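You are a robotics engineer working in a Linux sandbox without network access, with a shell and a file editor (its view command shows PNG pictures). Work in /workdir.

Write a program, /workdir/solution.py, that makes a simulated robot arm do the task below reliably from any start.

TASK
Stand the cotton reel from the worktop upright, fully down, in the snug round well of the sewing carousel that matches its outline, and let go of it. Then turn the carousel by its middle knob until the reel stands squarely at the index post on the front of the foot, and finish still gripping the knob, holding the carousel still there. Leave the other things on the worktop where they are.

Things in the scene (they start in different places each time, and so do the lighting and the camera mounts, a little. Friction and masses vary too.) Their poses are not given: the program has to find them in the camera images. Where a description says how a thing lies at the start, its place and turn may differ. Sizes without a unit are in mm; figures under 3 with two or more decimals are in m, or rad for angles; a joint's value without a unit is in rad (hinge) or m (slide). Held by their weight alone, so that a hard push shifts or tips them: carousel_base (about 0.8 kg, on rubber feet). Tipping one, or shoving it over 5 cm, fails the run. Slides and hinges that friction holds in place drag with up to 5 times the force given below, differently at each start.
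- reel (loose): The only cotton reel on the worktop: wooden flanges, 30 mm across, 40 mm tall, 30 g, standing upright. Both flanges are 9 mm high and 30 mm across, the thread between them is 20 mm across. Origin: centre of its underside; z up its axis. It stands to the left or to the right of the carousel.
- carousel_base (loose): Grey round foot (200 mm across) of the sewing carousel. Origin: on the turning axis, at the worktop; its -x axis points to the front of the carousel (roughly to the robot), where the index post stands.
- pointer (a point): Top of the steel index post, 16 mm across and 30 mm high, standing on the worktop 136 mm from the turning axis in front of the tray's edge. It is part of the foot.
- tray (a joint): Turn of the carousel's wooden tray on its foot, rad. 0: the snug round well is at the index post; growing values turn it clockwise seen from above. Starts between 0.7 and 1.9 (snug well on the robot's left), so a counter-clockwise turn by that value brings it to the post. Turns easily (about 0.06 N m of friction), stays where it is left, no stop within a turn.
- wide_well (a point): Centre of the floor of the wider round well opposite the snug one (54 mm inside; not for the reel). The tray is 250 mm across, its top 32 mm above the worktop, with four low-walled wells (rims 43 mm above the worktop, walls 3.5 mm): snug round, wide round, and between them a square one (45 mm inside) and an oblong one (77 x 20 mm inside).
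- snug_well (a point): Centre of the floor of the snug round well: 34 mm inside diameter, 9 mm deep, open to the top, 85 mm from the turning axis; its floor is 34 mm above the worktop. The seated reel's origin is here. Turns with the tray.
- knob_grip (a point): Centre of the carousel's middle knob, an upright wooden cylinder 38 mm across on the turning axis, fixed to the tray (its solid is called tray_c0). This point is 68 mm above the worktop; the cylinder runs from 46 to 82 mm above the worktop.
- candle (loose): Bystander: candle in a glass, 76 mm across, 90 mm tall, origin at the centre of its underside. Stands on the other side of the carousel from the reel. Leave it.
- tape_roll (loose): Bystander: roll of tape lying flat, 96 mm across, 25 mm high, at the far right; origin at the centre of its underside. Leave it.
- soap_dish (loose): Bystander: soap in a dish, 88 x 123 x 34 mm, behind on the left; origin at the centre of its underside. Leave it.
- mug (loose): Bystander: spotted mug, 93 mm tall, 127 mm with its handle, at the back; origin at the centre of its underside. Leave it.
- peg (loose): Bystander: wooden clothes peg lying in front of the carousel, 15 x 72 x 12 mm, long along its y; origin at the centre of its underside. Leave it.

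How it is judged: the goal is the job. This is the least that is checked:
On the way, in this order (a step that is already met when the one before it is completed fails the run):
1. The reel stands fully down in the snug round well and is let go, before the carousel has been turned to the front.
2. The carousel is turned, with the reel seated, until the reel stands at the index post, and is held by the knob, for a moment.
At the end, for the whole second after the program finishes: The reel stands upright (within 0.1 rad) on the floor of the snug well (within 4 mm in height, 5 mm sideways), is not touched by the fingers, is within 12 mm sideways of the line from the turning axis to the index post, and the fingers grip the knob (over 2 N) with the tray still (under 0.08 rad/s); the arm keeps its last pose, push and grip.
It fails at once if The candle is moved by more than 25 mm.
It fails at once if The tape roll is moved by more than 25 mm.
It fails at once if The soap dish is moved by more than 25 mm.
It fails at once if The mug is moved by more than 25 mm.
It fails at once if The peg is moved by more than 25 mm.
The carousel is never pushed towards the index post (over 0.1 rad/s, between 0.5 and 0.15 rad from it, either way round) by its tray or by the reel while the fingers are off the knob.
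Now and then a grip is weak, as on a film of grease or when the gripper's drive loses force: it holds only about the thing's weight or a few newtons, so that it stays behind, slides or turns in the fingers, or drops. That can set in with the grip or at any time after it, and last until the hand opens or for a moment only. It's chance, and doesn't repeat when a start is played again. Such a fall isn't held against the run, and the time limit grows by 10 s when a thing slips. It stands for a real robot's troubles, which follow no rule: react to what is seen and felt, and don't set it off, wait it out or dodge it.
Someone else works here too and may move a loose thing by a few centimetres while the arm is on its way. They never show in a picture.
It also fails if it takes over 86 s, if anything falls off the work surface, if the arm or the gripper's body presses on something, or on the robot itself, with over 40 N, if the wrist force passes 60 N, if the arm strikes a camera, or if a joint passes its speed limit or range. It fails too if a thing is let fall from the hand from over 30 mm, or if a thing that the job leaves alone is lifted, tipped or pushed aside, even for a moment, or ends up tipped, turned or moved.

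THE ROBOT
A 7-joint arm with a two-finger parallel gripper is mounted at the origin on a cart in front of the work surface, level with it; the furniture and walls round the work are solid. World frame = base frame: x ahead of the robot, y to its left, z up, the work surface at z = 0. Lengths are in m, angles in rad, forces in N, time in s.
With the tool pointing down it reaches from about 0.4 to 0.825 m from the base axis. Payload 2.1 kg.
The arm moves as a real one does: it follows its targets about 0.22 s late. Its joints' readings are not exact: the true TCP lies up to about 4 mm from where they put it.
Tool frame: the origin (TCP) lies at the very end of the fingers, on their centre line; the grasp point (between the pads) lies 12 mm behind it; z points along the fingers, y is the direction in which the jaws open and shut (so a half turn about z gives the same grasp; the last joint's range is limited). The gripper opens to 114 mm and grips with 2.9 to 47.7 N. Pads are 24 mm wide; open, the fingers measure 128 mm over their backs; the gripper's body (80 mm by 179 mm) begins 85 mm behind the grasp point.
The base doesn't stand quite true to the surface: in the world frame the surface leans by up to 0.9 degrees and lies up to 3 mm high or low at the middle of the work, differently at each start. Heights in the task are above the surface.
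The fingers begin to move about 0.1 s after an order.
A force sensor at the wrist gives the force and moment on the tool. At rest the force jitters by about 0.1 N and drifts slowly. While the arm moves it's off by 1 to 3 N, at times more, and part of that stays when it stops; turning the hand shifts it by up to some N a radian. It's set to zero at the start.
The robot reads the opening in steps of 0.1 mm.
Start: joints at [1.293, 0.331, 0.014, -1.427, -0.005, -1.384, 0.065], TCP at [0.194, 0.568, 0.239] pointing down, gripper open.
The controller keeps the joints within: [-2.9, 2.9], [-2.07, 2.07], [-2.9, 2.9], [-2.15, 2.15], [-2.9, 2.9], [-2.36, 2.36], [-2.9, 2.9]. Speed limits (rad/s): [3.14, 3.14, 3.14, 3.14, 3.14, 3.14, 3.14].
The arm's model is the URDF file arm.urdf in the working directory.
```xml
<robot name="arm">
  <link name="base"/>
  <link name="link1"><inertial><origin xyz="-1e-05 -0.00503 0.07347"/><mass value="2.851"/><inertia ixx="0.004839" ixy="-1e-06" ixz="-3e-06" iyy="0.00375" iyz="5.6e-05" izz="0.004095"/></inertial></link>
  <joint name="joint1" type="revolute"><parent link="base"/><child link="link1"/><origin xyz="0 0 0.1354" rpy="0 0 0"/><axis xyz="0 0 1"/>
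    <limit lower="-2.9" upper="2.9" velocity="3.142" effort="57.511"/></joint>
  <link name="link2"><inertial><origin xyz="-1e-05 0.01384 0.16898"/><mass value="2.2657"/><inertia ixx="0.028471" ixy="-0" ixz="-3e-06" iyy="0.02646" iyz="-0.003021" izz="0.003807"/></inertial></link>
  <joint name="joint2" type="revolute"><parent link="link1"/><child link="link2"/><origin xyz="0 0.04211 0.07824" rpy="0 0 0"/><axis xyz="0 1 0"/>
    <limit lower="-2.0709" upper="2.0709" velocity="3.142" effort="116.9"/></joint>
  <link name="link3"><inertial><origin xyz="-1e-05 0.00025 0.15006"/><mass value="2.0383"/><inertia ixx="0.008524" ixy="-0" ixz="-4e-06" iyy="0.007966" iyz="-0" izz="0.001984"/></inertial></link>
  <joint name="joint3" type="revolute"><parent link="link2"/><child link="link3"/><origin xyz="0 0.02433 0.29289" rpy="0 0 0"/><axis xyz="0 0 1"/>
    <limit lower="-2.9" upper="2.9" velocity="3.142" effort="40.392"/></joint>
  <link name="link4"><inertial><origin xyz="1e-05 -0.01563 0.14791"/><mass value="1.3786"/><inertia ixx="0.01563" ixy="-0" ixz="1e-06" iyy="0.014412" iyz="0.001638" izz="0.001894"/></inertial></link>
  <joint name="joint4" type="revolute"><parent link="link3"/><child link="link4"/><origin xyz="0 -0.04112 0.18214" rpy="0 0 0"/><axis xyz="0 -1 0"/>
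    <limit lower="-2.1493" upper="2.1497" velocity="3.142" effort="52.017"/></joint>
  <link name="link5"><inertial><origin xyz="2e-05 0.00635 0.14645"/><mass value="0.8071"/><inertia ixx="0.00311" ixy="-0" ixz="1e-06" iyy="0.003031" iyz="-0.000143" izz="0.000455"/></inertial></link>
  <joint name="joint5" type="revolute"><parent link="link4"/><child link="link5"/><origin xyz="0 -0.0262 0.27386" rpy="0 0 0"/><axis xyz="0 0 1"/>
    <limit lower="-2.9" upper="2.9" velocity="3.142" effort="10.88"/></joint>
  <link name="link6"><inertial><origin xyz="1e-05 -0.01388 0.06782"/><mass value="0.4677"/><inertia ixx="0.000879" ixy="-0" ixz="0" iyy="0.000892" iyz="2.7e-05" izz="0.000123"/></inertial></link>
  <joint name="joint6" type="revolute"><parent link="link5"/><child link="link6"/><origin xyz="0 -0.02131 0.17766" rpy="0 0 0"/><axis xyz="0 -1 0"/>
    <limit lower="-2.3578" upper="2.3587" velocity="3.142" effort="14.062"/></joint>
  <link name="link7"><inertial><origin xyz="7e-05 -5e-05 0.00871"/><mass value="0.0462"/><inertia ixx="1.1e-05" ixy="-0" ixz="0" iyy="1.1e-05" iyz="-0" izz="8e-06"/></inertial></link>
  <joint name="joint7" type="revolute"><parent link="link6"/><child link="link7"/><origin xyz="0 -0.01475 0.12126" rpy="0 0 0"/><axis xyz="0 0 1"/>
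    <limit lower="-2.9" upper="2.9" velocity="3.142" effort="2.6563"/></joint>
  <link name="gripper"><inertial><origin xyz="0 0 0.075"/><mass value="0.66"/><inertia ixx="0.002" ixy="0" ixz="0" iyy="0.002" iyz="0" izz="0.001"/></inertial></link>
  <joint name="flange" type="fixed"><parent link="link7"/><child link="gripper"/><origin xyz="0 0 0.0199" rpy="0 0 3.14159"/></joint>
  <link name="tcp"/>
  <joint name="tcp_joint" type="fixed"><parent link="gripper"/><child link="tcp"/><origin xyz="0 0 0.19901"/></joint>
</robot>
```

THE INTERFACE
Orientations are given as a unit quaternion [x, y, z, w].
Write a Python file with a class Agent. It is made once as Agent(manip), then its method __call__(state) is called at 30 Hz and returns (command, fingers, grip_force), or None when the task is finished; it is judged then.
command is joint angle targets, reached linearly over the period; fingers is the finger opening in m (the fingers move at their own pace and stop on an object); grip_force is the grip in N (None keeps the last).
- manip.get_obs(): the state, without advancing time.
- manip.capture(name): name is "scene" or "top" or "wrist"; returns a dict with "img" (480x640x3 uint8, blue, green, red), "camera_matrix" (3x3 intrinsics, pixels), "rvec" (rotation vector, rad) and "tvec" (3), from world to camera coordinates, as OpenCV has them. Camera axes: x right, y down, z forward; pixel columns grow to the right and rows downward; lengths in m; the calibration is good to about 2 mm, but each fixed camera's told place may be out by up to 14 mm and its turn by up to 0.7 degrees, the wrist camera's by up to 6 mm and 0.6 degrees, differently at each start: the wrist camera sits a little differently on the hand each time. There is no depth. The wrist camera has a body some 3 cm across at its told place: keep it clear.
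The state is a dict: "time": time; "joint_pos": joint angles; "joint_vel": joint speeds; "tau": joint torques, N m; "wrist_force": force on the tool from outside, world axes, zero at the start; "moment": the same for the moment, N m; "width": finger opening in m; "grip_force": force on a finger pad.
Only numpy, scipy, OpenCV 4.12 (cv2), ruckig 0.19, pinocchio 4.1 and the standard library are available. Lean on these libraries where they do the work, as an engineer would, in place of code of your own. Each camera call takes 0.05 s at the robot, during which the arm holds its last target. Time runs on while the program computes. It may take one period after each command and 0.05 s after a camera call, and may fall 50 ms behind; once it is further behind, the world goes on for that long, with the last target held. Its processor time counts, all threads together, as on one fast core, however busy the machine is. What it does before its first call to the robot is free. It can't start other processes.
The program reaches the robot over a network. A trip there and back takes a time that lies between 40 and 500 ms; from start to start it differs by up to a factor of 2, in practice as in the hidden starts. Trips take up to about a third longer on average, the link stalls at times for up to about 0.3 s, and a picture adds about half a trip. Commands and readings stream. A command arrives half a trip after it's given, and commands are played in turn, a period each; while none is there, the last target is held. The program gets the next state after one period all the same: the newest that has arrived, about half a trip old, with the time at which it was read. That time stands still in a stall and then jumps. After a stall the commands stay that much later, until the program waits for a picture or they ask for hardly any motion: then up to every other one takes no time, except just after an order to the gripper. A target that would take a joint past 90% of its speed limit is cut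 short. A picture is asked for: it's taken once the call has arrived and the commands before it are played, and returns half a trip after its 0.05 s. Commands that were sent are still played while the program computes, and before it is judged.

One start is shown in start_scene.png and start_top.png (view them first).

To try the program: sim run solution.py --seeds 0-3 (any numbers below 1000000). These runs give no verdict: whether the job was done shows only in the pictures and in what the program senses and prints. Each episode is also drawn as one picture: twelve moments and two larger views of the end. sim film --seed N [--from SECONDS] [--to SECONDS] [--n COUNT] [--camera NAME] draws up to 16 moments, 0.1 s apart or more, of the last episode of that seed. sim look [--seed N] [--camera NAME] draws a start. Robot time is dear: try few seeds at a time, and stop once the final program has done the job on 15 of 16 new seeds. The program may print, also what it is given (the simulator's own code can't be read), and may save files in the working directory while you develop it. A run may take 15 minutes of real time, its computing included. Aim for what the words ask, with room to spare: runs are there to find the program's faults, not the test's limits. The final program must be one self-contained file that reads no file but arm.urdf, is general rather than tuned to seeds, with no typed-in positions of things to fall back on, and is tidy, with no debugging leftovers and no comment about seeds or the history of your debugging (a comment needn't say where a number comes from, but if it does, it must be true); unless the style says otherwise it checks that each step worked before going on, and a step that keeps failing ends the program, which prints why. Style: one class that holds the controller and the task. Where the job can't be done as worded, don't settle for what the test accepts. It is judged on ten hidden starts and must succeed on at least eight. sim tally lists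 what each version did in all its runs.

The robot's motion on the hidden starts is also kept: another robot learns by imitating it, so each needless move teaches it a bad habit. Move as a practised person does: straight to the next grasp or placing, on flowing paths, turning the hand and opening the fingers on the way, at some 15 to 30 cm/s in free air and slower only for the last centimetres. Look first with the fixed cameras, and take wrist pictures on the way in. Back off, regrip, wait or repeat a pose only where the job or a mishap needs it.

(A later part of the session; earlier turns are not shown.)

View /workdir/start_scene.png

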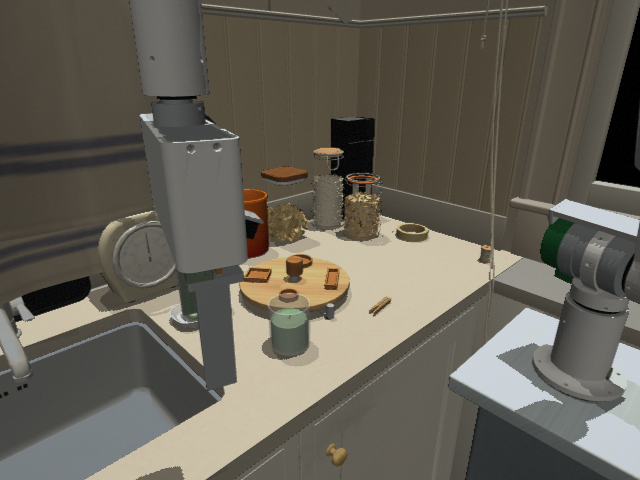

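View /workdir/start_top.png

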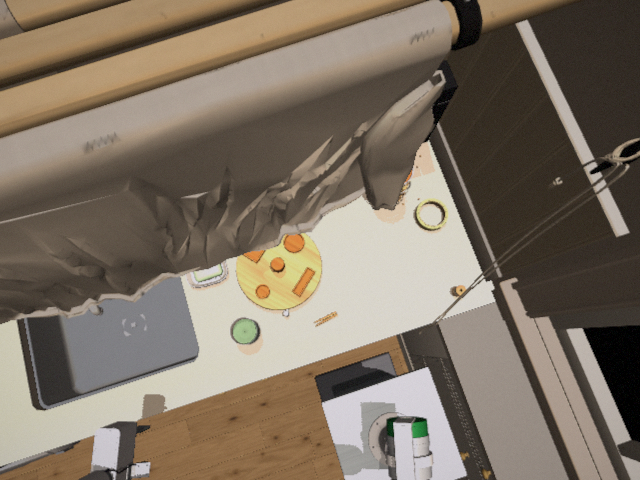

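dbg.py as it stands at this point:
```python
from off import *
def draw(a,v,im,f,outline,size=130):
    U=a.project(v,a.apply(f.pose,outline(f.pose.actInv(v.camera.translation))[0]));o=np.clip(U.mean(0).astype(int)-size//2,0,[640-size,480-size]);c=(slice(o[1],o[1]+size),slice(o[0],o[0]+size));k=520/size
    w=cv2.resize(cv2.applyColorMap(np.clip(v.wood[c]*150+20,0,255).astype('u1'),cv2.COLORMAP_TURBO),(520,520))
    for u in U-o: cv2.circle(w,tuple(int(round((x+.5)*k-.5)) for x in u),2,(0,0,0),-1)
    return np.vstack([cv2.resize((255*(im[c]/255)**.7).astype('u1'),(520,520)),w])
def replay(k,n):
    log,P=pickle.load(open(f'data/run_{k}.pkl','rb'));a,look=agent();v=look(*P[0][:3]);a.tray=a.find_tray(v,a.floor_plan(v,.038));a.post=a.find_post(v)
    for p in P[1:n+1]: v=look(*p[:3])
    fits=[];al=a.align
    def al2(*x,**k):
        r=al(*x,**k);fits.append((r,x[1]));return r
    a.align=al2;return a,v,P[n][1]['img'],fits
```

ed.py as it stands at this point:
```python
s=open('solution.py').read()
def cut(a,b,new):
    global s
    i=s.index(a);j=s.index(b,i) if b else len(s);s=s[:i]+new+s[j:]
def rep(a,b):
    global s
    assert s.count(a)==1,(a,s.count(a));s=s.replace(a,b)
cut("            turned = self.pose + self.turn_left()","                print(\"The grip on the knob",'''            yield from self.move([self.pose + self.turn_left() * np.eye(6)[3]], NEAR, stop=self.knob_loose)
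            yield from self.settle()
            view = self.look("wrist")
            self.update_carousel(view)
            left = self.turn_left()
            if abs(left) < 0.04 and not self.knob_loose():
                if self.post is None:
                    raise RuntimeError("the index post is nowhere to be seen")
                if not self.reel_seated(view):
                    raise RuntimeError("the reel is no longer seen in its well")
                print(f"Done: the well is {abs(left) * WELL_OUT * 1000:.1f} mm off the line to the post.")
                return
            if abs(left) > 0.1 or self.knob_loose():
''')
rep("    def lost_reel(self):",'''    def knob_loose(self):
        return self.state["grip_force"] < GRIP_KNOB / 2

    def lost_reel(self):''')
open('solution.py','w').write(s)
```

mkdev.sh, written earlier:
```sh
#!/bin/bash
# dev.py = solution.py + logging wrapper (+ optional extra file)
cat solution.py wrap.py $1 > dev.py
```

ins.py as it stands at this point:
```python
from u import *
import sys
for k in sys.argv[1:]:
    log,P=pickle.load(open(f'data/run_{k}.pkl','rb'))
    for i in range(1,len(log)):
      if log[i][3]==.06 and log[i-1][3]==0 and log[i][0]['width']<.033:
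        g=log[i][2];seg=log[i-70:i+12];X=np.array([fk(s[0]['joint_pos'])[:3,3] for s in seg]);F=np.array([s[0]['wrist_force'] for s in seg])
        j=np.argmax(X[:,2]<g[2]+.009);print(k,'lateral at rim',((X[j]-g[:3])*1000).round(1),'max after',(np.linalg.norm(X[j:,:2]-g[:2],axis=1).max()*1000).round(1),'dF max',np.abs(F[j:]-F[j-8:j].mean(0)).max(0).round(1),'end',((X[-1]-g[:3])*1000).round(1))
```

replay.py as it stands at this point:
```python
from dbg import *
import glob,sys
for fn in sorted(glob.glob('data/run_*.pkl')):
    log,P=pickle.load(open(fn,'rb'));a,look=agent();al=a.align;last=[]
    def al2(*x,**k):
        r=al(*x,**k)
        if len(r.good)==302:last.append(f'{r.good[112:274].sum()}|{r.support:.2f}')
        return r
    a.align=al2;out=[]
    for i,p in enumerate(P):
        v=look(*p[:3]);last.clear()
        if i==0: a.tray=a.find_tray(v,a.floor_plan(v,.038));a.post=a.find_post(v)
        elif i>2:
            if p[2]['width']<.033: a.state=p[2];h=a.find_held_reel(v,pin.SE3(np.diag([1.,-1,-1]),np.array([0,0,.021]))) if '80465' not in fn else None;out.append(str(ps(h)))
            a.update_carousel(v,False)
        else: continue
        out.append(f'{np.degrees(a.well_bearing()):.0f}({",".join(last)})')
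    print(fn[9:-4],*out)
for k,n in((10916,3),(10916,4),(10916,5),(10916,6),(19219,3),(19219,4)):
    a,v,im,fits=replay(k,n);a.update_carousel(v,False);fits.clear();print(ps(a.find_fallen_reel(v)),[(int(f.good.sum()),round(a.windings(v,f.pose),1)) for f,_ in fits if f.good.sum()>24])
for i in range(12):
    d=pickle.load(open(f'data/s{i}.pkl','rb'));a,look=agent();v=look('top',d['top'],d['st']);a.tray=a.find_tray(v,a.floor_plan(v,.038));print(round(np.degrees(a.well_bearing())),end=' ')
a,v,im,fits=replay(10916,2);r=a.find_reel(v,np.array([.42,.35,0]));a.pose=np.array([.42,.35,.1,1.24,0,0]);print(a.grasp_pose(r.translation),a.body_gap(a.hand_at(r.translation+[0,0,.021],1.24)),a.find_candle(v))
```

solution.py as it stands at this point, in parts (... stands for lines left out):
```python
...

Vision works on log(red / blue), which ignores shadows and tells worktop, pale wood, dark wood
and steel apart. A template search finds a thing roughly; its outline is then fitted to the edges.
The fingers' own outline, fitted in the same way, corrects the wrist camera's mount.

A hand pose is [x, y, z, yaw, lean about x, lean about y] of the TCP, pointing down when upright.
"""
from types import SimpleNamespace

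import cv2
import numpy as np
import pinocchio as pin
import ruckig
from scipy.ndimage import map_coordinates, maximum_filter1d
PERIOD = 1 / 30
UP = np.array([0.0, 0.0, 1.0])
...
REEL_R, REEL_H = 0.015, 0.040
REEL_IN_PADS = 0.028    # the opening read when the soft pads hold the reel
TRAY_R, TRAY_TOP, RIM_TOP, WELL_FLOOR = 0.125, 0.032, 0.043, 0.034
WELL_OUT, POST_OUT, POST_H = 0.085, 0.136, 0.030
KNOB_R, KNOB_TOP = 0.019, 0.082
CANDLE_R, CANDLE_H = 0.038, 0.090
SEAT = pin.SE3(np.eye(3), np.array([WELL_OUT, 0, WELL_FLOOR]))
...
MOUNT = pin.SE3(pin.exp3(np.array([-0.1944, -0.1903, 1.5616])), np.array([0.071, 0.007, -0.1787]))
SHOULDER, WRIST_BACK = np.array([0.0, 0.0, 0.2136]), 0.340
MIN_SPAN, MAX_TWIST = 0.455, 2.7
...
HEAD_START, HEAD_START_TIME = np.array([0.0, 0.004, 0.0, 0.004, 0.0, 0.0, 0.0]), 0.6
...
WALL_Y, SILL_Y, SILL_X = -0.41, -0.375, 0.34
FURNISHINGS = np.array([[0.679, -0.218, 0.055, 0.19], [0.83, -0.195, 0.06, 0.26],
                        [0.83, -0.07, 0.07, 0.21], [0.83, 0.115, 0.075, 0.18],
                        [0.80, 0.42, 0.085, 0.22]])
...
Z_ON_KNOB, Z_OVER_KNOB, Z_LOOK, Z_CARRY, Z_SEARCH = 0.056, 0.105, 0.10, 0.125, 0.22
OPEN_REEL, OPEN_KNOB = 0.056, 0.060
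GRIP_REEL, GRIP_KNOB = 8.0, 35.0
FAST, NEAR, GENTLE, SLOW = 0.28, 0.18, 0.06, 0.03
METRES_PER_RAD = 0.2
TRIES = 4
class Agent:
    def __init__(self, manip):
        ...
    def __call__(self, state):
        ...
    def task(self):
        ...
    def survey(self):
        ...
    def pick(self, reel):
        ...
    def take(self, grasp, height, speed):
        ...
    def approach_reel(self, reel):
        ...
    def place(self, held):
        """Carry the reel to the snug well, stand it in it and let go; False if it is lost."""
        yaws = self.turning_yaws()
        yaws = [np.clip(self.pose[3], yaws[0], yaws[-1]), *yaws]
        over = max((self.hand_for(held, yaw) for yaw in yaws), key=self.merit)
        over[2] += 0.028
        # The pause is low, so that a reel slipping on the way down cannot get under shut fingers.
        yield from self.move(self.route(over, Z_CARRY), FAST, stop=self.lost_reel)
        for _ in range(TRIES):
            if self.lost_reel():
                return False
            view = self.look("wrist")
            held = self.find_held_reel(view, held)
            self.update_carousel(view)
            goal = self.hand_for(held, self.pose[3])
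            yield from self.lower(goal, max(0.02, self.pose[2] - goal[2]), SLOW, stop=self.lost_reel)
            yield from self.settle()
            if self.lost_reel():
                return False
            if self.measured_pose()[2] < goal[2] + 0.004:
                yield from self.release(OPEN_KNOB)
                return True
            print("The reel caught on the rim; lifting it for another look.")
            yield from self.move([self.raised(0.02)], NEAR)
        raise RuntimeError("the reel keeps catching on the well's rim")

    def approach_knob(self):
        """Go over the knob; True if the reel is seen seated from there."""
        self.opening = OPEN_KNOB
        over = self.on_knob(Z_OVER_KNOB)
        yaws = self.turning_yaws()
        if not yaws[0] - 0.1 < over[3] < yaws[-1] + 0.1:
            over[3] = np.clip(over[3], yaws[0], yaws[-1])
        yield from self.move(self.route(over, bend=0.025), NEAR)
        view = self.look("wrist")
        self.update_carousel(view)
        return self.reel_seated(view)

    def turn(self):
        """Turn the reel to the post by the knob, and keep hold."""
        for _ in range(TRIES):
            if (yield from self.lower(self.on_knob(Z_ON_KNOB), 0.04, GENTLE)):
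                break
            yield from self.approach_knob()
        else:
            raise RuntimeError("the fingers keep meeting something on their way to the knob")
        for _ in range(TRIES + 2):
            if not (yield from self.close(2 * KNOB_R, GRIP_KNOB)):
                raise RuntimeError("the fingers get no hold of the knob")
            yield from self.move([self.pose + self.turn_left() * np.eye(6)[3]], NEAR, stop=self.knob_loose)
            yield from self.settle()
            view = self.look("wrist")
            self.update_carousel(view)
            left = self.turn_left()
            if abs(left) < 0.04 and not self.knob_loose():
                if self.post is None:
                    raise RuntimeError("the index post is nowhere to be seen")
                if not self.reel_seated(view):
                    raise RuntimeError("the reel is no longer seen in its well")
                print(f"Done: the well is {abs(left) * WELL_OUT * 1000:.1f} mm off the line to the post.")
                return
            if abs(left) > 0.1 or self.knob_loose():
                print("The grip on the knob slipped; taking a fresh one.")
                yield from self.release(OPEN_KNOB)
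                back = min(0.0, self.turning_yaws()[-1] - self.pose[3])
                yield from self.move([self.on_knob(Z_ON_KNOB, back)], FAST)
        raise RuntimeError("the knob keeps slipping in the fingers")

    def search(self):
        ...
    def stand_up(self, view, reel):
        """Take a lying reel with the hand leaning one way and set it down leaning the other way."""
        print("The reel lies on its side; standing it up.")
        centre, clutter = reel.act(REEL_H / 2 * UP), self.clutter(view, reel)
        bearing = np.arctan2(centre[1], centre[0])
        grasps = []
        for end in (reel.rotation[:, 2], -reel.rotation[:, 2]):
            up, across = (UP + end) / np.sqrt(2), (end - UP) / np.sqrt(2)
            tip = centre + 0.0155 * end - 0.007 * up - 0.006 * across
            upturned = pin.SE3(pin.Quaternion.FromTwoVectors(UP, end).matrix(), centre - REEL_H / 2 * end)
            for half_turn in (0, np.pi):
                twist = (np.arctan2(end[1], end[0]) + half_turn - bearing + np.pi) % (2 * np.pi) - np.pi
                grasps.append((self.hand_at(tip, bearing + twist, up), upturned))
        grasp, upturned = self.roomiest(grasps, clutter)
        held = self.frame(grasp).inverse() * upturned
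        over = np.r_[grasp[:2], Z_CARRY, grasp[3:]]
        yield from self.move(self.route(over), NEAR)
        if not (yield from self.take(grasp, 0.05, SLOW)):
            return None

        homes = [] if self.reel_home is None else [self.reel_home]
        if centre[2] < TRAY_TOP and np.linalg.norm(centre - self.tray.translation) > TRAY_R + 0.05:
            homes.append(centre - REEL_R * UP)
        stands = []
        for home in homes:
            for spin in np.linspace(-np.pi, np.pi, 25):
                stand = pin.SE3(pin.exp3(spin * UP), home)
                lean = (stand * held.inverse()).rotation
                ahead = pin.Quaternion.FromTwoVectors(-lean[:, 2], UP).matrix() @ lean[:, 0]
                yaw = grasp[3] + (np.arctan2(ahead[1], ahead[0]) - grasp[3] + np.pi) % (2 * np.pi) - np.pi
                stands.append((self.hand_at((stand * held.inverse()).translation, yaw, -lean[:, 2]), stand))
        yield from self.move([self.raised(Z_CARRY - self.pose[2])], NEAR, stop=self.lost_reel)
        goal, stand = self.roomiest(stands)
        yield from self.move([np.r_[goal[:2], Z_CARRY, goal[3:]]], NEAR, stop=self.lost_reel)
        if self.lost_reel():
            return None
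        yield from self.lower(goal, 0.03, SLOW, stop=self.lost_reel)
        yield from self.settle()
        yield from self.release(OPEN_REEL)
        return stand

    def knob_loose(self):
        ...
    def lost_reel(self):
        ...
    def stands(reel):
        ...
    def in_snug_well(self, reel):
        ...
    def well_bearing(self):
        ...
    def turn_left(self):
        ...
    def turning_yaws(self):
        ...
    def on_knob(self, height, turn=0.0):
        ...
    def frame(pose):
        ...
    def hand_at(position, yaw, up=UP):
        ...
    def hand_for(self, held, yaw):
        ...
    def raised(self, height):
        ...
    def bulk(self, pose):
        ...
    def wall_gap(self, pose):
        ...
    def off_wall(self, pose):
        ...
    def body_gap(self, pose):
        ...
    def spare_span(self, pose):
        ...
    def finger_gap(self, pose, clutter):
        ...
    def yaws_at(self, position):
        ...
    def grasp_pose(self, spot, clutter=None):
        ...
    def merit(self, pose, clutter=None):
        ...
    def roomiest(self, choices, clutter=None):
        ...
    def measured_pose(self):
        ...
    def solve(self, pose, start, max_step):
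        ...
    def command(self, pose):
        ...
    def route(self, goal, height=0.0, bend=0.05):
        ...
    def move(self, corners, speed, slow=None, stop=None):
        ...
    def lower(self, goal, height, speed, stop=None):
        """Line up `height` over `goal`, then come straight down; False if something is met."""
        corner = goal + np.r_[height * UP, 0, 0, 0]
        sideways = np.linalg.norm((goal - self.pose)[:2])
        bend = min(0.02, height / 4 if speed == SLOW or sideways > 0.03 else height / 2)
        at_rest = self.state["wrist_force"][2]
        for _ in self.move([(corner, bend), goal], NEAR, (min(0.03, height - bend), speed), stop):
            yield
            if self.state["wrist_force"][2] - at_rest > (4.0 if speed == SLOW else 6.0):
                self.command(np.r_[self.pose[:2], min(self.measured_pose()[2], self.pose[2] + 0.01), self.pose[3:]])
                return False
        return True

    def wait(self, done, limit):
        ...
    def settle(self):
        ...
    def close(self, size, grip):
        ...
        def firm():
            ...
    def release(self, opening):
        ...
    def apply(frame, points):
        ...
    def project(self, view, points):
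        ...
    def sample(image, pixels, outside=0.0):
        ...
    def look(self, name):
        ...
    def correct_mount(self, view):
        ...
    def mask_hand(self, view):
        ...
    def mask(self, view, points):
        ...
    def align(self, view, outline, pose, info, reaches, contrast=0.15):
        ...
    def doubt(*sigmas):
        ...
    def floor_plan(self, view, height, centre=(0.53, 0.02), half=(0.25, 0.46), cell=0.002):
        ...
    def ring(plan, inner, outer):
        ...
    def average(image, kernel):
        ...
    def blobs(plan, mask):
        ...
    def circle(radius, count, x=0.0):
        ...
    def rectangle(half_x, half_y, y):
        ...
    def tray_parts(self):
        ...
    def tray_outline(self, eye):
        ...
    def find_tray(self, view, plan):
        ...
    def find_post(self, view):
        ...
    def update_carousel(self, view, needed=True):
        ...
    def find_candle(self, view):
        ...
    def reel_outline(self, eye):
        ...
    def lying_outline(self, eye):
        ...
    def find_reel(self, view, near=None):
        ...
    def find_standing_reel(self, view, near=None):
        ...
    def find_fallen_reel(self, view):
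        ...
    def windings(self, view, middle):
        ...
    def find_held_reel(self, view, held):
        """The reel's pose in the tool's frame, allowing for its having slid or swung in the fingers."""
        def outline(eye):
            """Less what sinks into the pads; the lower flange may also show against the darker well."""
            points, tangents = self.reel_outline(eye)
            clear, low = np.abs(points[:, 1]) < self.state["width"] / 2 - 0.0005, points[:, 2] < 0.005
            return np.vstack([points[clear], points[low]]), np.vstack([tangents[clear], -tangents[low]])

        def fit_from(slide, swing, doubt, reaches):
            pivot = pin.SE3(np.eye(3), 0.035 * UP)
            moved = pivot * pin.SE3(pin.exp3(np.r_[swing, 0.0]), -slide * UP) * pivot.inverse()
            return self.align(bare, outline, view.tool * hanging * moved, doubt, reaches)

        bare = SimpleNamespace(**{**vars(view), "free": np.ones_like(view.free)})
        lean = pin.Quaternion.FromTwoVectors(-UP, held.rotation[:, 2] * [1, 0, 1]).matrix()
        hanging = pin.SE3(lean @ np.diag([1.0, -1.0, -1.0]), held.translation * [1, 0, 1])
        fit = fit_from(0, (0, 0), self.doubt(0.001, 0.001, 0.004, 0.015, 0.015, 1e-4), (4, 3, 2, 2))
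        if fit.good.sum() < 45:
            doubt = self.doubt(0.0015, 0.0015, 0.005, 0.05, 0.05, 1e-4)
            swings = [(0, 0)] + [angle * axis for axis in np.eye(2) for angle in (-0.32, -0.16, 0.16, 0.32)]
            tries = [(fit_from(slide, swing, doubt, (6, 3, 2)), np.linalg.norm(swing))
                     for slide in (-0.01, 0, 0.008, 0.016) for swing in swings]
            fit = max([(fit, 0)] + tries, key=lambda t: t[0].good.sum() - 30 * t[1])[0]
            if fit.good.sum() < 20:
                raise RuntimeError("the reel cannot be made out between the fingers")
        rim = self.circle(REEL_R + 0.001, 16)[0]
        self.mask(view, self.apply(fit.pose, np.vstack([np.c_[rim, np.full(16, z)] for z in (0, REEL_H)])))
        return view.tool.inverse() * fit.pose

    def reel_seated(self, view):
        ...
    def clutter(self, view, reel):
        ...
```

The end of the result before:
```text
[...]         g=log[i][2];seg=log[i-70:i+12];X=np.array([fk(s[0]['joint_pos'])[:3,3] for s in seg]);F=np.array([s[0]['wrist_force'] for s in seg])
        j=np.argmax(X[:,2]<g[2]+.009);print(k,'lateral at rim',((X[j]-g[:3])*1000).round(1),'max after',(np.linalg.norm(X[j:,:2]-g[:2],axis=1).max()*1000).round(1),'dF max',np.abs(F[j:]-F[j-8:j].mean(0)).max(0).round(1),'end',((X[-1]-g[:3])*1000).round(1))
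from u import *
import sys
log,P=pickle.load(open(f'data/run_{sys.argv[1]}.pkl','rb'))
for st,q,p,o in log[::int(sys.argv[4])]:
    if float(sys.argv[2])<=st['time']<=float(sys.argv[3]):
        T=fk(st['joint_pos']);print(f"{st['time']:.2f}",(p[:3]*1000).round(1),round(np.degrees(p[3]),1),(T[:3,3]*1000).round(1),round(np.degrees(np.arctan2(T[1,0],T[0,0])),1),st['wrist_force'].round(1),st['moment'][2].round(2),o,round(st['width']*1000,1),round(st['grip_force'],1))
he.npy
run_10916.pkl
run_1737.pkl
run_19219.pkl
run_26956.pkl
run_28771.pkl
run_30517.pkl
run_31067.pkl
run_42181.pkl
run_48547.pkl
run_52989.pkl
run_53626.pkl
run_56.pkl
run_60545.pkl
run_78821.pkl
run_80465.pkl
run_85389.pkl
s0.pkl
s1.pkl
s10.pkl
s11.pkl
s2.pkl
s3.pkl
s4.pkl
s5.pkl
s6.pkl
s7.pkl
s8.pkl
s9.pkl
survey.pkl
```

```bash
cd /workdir && ls pics | tail -30; cat > t1.py <<'E'
from dbg import *
for k,n in ((26956,5),(78821,3)):
    a,v,im,fits=replay(k,n)
    log,P=pickle.load(open(f'data/run_{k}.pkl','rb'));a.state=P[n][2]
    h=a.find_held_reel(v,pin.SE3(np.diag([1.,-1,-1]),np.array([0,0,.021])))
    print(k,ps(h),a.state['width'])
    for f,o in fits: print('  ',f.good.sum(),ps(v.tool.inverse()*f.pose))
E
python3 t1.py
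```

View /workdir/pics/film_41_105.png

```text
look_29.png
look_3.png
look_30.png
look_31.png
look_32.png
look_33.png
look_34.png
look_35.png
look_36.png
look_37.png
look_38.png
look_39.png
look_4.png
look_40.png
look_41.png
look_42.png
look_43.png
look_44.png
look_45.png
look_46.png
look_47.png
look_48.png
look_5.png
look_6.png
look_7.png
look_8.png
look_9.png
part_0_9.png
part_1_9.png
part_2_3.png
26956 ([-1.0, 11.0, 30.1], [163.1, 3.0, -0.7]) 0.026106
   20 ([-0.8, -0.3, 23.8], [179.3, -0.4, 0.0])
   22 ([-0.8, 4.0, 10.6], [173.7, -6.2, 0.3])
   34 ([0.8, 9.2, 8.0], [165.2, -5.3, 1.6])
   31 ([0.1, 9.2, 10.5], [165.6, -5.0, 1.0])
   12 ([-1.1, -4.8, 8.2], [-172.5, -6.9, -1.0])
   25 ([-1.2, -11.7, 6.5], [-161.9, -7.7, -2.5])
   9 ([11.6, 0.1, 7.4], [-179.5, 18.7, 0.0])
   9 ([5.5, 1.4, 6.2], [179.5, 4.6, 0.0])
   18 ([-4.4, 1.7, 10.1], [176.6, -12.1, 0.1])
   15 ([-9.5, -0.2, 8.0], [179.6, -20.5, 0.0])
   29 ([-2.2, 6.4, 21.5], [169.5, -3.3, 0.3])
   46 ([2.0, 11.1, 18.9], [163.0, 1.8, -0.6])
   26 ([-1.8, 7.0, 22.8], [168.5, -2.0, 0.4])
   20 ([-0.4, -3.9, 21.2], [-175.5, -1.0, -0.1])
   19 ([-0.8, -11.0, 15.2], [-164.2, -3.5, -1.1])
   33 ([11.4, 3.4, 22.9], [173.3, 16.0, 0.1])
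   20 ([6.1, -0.9, 22.1], [179.5, 8.2, 0.0])
   19 ([-6.8, 1.3, 23.8], [176.7, -8.9, -0.0])
   15 ([-11.2, -0.2, 18.8], [179.2, -17.7, -0.0])
   22 ([-1.1, 1.7, 27.2], [176.0, 0.7, -0.0])
   45 ([1.2, 11.2, 21.7], [162.7, 1.9, -0.6])
   46 ([-1.0, 11.0, 30.1], [163.1, 3.0, -0.7])
   20 ([-0.9, -4.6, 28.5], [-174.7, 1.9, 0.2])
   17 ([-0.6, -11.7, 25.0], [-164.2, 1.0, 0.3])
   39 ([10.9, 3.5, 25.5], [173.2, 16.7, 0.1])
   22 ([7.0, -0.1, 30.9], [177.7, 13.6, -0.1])
   22 ([-6.2, 2.5, 28.1], [174.7, -6.1, -0.1])
   15 ([-11.9, -0.4, 26.1], [179.1, -15.3, -0.0])
   12 ([1.6, -2.2, 40.6], [177.8, 6.7, -0.1])
   43 ([-0.5, 11.3, 28.3], [162.5, 2.6, -0.9])
   35 ([-0.9, 10.0, 29.4], [163.8, 2.4, -0.5])
   8 ([0.8, -4.3, 32.9], [-176.1, 0.6, 0.1])
   5 ([-1.6, -12.0, 33.8], [-163.3, -1.4, -0.4])
   34 ([10.2, 3.3, 28.9], [173.1, 17.3, 0.1])
   24 ([7.6, 1.2, 34.0], [175.7, 15.9, -0.3])
   6 ([-5.1, 2.7, 30.3], [174.6, -7.8, -0.1])
   3 ([-10.9, -0.6, 32.6], [178.8, -16.5, -0.0])
78821 ([0.7, -0.5, 18.9], [-179.4, -0.0, -0.0]) 0.027816
   49 ([0.7, -0.5, 18.9], [-179.4, -0.0, -0.0])
```

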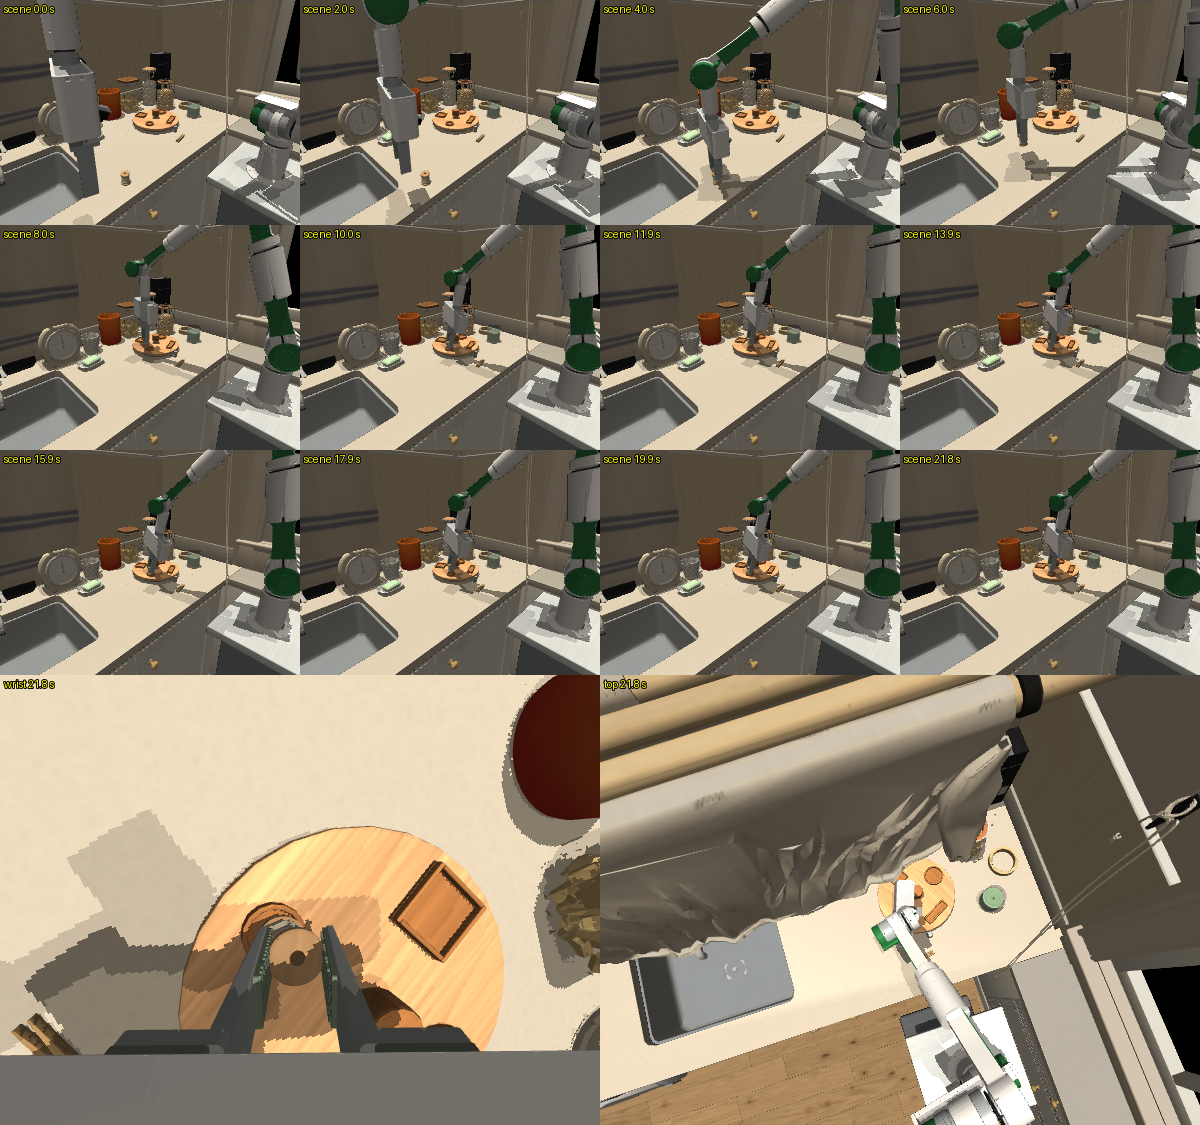

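```bash
cd /workdir && cp solution.py v15.py && cat edh.py > ed.py; cat >> ed.py <<'E'
cut('''        for _ in range(TRIES):
            if self.lost_reel():
                return False
            view = self.look("wrist")
            held =''','''    def approach_knob''','''        for attempt in range(1, TRIES + 1):
            if self.lost_reel():
                return False
            view = self.look("wrist")
            held = self.find_held_reel(view, held)
            self.update_carousel(view)
            goal = self.hand_for(held, self.pose[3])
            yield from self.lower(goal, max(0.02, self.pose[2] - goal[2]), SLOW, stop=self.lost_reel)
            if self.lost_reel():
                return False
            short = self.measured_pose()[2] - goal[2]
            if short < 0.006 or attempt == TRIES:
                break
            print("The reel caught on the rim; lifting it for another look.")
            # The touch tells how far along the line of sight the reel hangs, which the camera judges poorly.
            sight = held.translation - self.mount.translation
            held.translation = held.translation + sight / sight[2] * (short - (RIM_TOP - WELL_FLOOR))
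            yield from self.move([self.raised(0.02)], NEAR)
        yield from self.release(OPEN_KNOB)
        return True

''')
rep('''        """Carry the reel to the snug well, stand it in it and let go; False if it is lost."""''',
'''        """Carry the reel to the snug well, set it down there and let go; False if it is lost."""''')
rep('''        yield from self.lower(goal, 0.03, SLOW, stop=self.lost_reel)
        yield from self.settle()
''','''        yield from self.lower(goal, 0.03, SLOW, stop=self.lost_reel)
''')
rep('''        """Line up `height` over `goal`, then come straight down; False if something is met."""''',
'''        """Line up `height` over `goal`, then come straight down; False if something is met.

        A slow descent feels for less force, and goes on feeling until the lagging arm is there.
        """''')
rep('''        for _ in self.move([(corner, bend), goal], NEAR, (min(0.03, height - bend), speed), stop):
''','''        descent = self.move([(corner, bend), goal], NEAR, (min(0.03, height - bend), speed), stop)
        for _ in chain(descent, self.settle() if speed == SLOW else ()):
''')
rep('from types import','from itertools import chain\nfrom types import')
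cut('''        """The reel's pose in the tool's frame, allowing''','''        rim = self.circle(REEL_R + 0.001''','''        """The reel's pose in the tool's frame, allowing for its having slid or swung about its top flange."""
        def outline(eye):
            """Less what sinks into the pads; the lower flange may also show against the darker well."""
            points, tangents = self.reel_outline(flange.act(eye))
            clear, low = np.abs(points[:, 1]) < self.state["width"] / 2 - 0.0005, points[:, 2] < 0.005
            points = np.vstack([points[clear], points[low]])
            return points - flange.translation, np.vstack([tangents[clear], -tangents[low]])

        def fit_from(slide, swing, doubt, reaches):
            moved = pin.SE3(pin.exp3(np.r_[swing, 0.0]), -slide * UP)
            return self.align(bare, outline, hanging * moved, doubt, reaches)

        def likeliness(fit):
            moved = hanging.inverse() * fit.pose
            shift = np.abs(moved.translation) @ [1500, 1500, 200]
            return fit.good.sum() - shift - 20 * np.linalg.norm(moved.rotation[:2, 2])

        bare = SimpleNamespace(**{**vars(view), "free": np.ones_like(view.free)})
        flange = pin.SE3(np.eye(3), 0.035 * UP)
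        lean = pin.Quaternion.FromTwoVectors(-UP, held.rotation[:, 2] * [1, 0, 1]).matrix()
        hanging = view.tool * pin.SE3(lean @ np.diag([1.0, -1.0, -1.0]), held.act(flange.translation) * [1, 0, 1])
        fit = fit_from(0, (0, 0), self.doubt(0.001, 0.001, 0.004, 0.015, 0.015, 1e-4), (4, 3, 2, 2))
        if fit.good.sum() < 42:
            doubt = self.doubt(0.001, 0.001, 0.005, 0.05, 0.05, 1e-4)
            swings = [(0, 0)] + [angle * axis for axis in np.eye(2) for angle in (-0.32, -0.16, 0.16, 0.32)]
            fit = max([fit] + [fit_from(slide, swing, doubt, (6, 3, 2))
                               for slide in (-0.01, 0, 0.008, 0.016) for swing in swings], key=likeliness)
            if fit.good.sum() < 20:
                raise RuntimeError("the reel cannot be made out between the fingers")
        reel = fit.pose * flange.inverse()
''')
rep('''self.apply(fit.pose, np.vstack([np.c_[rim, np.full(16, z)] for z in (0, REEL_H)])))
        return view.tool.inverse() * fit.pose''','''self.apply(reel, np.vstack([np.c_[rim, np.full(16, z)] for z in (0, REEL_H)])))
        return view.tool.inverse() * reel''')
open('solution.py','w').write(s)
E
python3 ed.py; cat > t2.py <<'E'
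from dbg import *
import glob,v15
for fn in sorted(glob.glob('data/run_*.pkl')):
    k=fn[9:-4]
    log,P=pickle.load(open(fn,'rb'))
    for n,p in enumerate(P):
        if n>2 and .023<p[2]['width']<.033:
            for cls in (v15.Agent,S.Agent):
                a,v,im,fits=replay(k,n);a.state=p[2]
                try:h=cls.find_held_reel(a,v,pin.SE3(np.diag([1.,-1,-1]),np.array([0,0,.021])))
                except RuntimeError: h=None
                print(k,n,ps(h),fits[0][0].good.sum(),max(f.good.sum() for f,_ in fits),len(fits),end=' | ')
            print(round(p[2]['width']*1000,1))
E
python3 t2.py
```

```text
10916 3 ([1.0, 0.7, 19.5], [179.3, 0.3, -0.0]) 94 94 1 | 10916 3 ([1.0, 0.7, 19.6], [179.3, 0.3, -0.0]) 94 94 1 | 27.2
10916 5 ([0.1, 0.6, 21.8], [179.4, 0.0, -0.0]) 94 94 1 | 10916 5 ([0.1, 0.6, 21.8], [179.4, 0.0, -0.0]) 94 94 1 | 27.1
10916 7 ([-0.1, 0.4, 22.4], [179.7, 0.2, -0.0]) 90 90 1 | 10916 7 ([-0.1, 0.4, 22.3], [179.7, 0.2, -0.0]) 90 90 1 | 26.9
10916 9 ([0.1, 0.4, 22.0], [179.7, 0.2, -0.0]) 90 90 1 | 10916 9 ([0.1, 0.4, 22.0], [179.7, 0.2, -0.0]) 90 90 1 | 26.7
10916 11 ([0.0, 0.6, 22.0], [179.4, 0.0, -0.0]) 88 88 1 | 10916 11 ([0.0, 0.6, 22.0], [179.4, 0.0, -0.0]) 88 88 1 | 26.1
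10916 13 ([0.2, 0.8, 15.9], [179.4, 0.2, -0.0]) 87 87 1 | 10916 13 ([0.3, 0.8, 15.9], [179.4, 0.2, -0.0]) 87 87 1 | 26.3
10916 15 ([-0.1, 0.7, 16.2], [179.5, -0.0, 0.0]) 87 87 1 | 10916 15 ([-0.1, 0.7, 16.2], [179.5, -0.0, 0.0]) 87 87 1 | 26.0
10916 17 ([0.1, 0.6, 27.3], [179.4, 0.2, -0.0]) 90 90 1 | 10916 17 ([0.2, 0.6, 27.2], [179.4, 0.2, -0.0]) 90 90 1 | 26.9
1737 3 ([0.7, -0.3, 18.7], [-179.7, -0.0, -0.0]) 63 63 1 | 1737 3 ([0.7, -0.3, 18.8], [-179.7, -0.0, -0.0]) 63 63 1 | 27.4
19219 6 ([0.6, -0.3, 20.1], [-179.8, 0.3, 0.0]) 79 79 1 | 19219 6 ([0.6, -0.3, 20.1], [-179.8, 0.3, 0.0]) 79 79 1 | 27.4
26956 5 ([-1.0, 11.0, 30.1], [163.1, 3.0, -0.7]) 20 46 37 | 26956 5 ([0.8, 11.0, 23.2], [162.9, 2.1, -0.5]) 20 47 37 | 26.1
28771 3 ([0.7, -0.2, 18.0], [-179.4, -0.1, -0.0]) 68 68 1 | 28771 3 ([0.7, -0.2, 18.1], [-179.4, -0.1, -0.0]) 68 68 1 | 27.6
30517 3 ([1.2, -0.2, 18.3], [-179.8, 1.1, 0.0]) 71 71 1 | 30517 3 ([1.3, -0.2, 18.0], [-179.7, 1.1, 0.0]) 72 72 1 | 27.6
31067 3 ([1.3, -0.2, 18.4], [-179.6, 0.7, 0.0]) 72 72 1 | 31067 3 ([1.4, -0.2, 18.2], [-179.6, 0.7, 0.0]) 72 72 1 | 28.0
42181 3 ([1.6, -0.6, 18.4], [-178.9, 0.2, 0.0]) 71 71 1 | 42181 3 ([1.6, -0.6, 18.4], [-178.9, 0.2, 0.0]) 71 71 1 | 27.6
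48547 3 ([0.9, -0.5, 19.2], [-179.5, 0.2, 0.0]) 66 66 1 | 48547 3 ([0.9, -0.5, 19.2], [-179.5, 0.2, 0.0]) 66 66 1 | 27.7
52989 3 ([0.7, 0.2, 18.1], [179.5, -0.1, 0.0]) 59 59 1 | 52989 3 ([0.7, 0.2, 17.9], [179.5, -0.1, 0.0]) 59 59 1 | 27.8
53626 3 ([0.9, -0.3, 19.7], [-179.7, 0.4, 0.0]) 70 70 1 | 53626 3 ([0.9, -0.3, 19.6], [-179.7, 0.4, 0.0]) 70 70 1 | 27.8
56 3 ([-1.8, 10.6, 19.2], [163.5, -1.1, 0.2]) 15 30 37 | 56 3 ([-1.3, 10.5, 16.4], [163.6, -1.6, 0.4]) 17 30 37 | 26.2
56 7 ([1.2, -0.1, 17.9], [-179.8, 0.9, 0.0]) 73 73 1 | 56 7 ([1.3, -0.1, 17.6], [-179.8, 0.9, 0.0]) 73 73 1 | 27.5
60545 3 ([1.7, 0.2, 21.0], [179.6, 0.9, -0.0]) 64 64 1 | 60545 3 ([1.8, 0.2, 20.7], [179.5, 0.9, -0.0]) 64 64 1 | 27.8
78821 3 ([0.7, -0.5, 18.9], [-179.4, -0.0, -0.0]) 49 49 1 | 78821 3 ([0.7, -0.5, 18.9], [-179.4, -0.0, -0.0]) 49 49 1 | 27.8
80465 3 ([16.3, -1.1, 27.8], [-179.2, 32.6, 0.1]) 26 65 37 | 80465 3 ([17.4, -1.0, 20.9], [-179.1, 30.2, 0.1]) 24 64 37 | 27.4
85389 3 ([0.3, -0.8, 19.2], [-179.5, 0.2, 0.0]) 70 70 1 | 85389 3 ([0.3, -0.8, 19.3], [-179.5, 0.2, 0.0]) 70 70 1 | 26.8
```

```bash
cd /workdir && cat > mishap4.py <<'E'

_gp=Agent.grasp_pose
def _g2(s,spot,clutter=None):
    p=_gp(s,spot,clutter)
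    if clutter is not None and not getattr(s,'_did',0):
        s._did=1;up=pin.exp3(p[3]*UP)@[0,np.sin(.27),np.cos(.27)]
        return s.hand_at(spot+.035*UP-.014*up,p[3],up)
    return p
Agent.grasp_pose=_g2
_pl=_A.place
def _p2(s,held): return (yield from _pl(s,pin.SE3(np.diag([1.,-1,-1]),np.array([0,0,.021]))))
Agent.place=_p2
_hf=_A.hand_for
def _h2(s,held,yaw):
    g=_hf(s,held,yaw)
    if OFF and len(s._pics)==4: g[0]+=.005
    return g
Agent.hand_for=_h2
E
(cat mishap4.py; echo "OFF=1") > m4.py; ./mkdev.sh m4.py; sim run dev.py --seeds 105
```

```text
seed 105: ran (20.17 s, 0.39 s of it while the program computed)
  peaks (forces smoothed over 0.04 s; joint_speed as a share of its limit): {'wrist_N': 14.99, 'joint_speed': 0.29}; upsets: ['reel was moved 29 mm at 2.1 s']
  printed:
        find_tray ([577.0, 4.3, 0.0], [0.0, -0.0, 112.4])
        find_post 179.7
        grasp_pose ([71.0, 0.0, 0.0], 277)
      t=0.00 cpu 125ms
        fits 81/85 81/112 250/302
        find_reel ([346.7, 402.7, 0.4], [0.0, 0.3, 0.0])
        grasp_pose ([71.0, 0.0, 0.0], 270)
      t=2.36 cpu 33ms
        fits 77/90 109/112
        find_held_reel ([0.5, -10.6, 17.7], [-163.8, -0.3, -0.1])
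        find_tray ([565.2, -11.6, 1.0], [0.1, -0.7, 112.9])
        find_post None
      t=7.22 cpu 124ms
        fits 78/90 16/115 29/112 25/108 21/108 30/111 27/106 5/117 19/117 16/42 15/42 30/112
    The reel caught on the rim; lifting it for another look.
        find_held_reel ([1.2, -10.5, 17.0], [-164.2, -0.2, 0.1])
        find_tray ([564.8, -11.4, 2.5], [0.7, -0.5, 107.9])
        find_post None
      t=9.97 cpu 195ms
        fits 79/90 22/115 31/108 25/105 18/113 29/109 53/107 7/113 15/115 19/97 16/42 25/110
        find_tray ([565.3, -12.0, 1.4], [0.4, -0.3, 107.9])
        find_post 180.4
        reel_seated True
      t=14.02 cpu 38ms
        fits 87/90 79/79 222/235 26/98
        find_tray ([564.7, -12.1, 1.4], [-0.1, -0.6, -179.7])
        find_post 180.2
        reel_seated True
    Done: the well is 0.2 mm off the line to the post.
      t=18.25 cpu 54ms
    log 78821 end 18.25 grip 35.0 F [-2.3 -0.4 10.9]
        fits 79/90 64/76 188/210 38/111
seed 105 drawn, picture: /workdir/pics/film_44_105.png
1 run
```

```bash
cd /workdir && awk 'length>120' solution.py; sim run solution.py --seeds 108-111
```

```text
seed 108: ran (18.37 s, 0.12 s of it while the program computed)
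  peaks (forces smoothed over 0.04 s; joint_speed as a share of its limit): {'wrist_N': 10.41, 'joint_speed': 0.27}; upsets: ['reel was moved 27 mm at 2.2 s']
  printed:
    Done: the well is 1.4 mm off the line to the post.
seed 109: ran (20.1 s, 0.09 s of it while the program computed)
  peaks (forces smoothed over 0.04 s; joint_speed as a share of its limit): {'wrist_N': 13.83, 'joint_speed': 0.27}
  printed:
    Done: the well is 0.2 mm off the line to the post.
seed 110: ran (17.08 s, 0.09 s of it while the program computed)
  peaks (forces smoothed over 0.04 s; joint_speed as a share of its limit): {'wrist_N': 9.91, 'joint_speed': 0.26}
  printed:
    Done: the well is 0.7 mm off the line to the post.
seed 111: ran (22.9 s, 0.13 s of it while the program computed)
  peaks (forces smoothed over 0.04 s; joint_speed as a share of its limit): {'wrist_N': 11.01, 'joint_speed': 0.27}
  printed:
    Done: the well is 1.6 mm off the line to the post.
seed 108 drawn, picture: /workdir/pics/film_48_108.png
seed 109 drawn, picture: /workdir/pics/film_48_109.png
seed 110 drawn, picture: /workdir/pics/film_48_110.png
seed 111 drawn, picture: /workdir/pics/film_48_111.png
4 run
```

```bash
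cd /workdir && sim run solution.py --seeds 112-115; cat > ends.py <<'E'
import cv2,glob,sys,numpy as np
t=[]
for s in sys.argv[1:]:
    f=sorted(glob.glob(f'pics/film_*_{s}.png'),key=lambda x:int(x.split('_')[1]))[-1]
    im=cv2.imread(f);e=im[675:];w=e[:,:600];top=cv2.resize(e[150:330,600+230:600+410],(450,450),interpolation=cv2.INTER_CUBIC)
    x=np.hstack([w,top]);cv2.putText(x,s,(10,50),0,1,(0,0,255),2);t.append(cv2.resize(x,None,fx=.8,fy=.8))
cv2.imwrite('m.png',np.vstack([np.hstack(t[i:i+2]) for i in range(0,len(t),2)]))
E
python3 ends.py 108 109 110 111 112 113 114 115
```

View /workdir/m.png

```text
seed 112: ran (18.12 s, 0.06 s of it while the program computed)
  peaks (forces smoothed over 0.04 s; joint_speed as a share of its limit): {'wrist_N': 13.73, 'joint_speed': 0.25}
  printed:
    Done: the well is 0.9 mm off the line to the post.
seed 113: ran (22.45 s, 0.07 s of it while the program computed)
  peaks (forces smoothed over 0.04 s; joint_speed as a share of its limit): {'wrist_N': 11.97, 'joint_speed': 0.4}
  printed:
    The grip on the knob slipped; taking a fresh one.
    Done: the well is 0.6 mm off the line to the post.
seed 114: ran (32.62 s, 0.26 s of it while the program computed)
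  peaks (forces smoothed over 0.04 s; joint_speed as a share of its limit): {'wrist_N': 10.61, 'joint_speed': 0.27}
  printed:
    Looking for the reel.
    The grip on the knob slipped; taking a fresh one.
    The grip on the knob slipped; taking a fresh one.
    Done: the well is 2.8 mm off the line to the post.
seed 115: ran (17.26 s, 0.07 s of it while the program computed)
  peaks (forces smoothed over 0.04 s; joint_speed as a share of its limit): {'wrist_N': 11.5, 'joint_speed': 0.28}
  printed:
    Done: the well is 1.0 mm off the line to the post.
seed 112 drawn, picture: /workdir/pics/film_52_112.png
seed 113 drawn, picture: /workdir/pics/film_52_113.png
seed 114 drawn, picture: /workdir/pics/film_52_114.png
seed 115 drawn, picture: /workdir/pics/film_52_115.png
4 run
```

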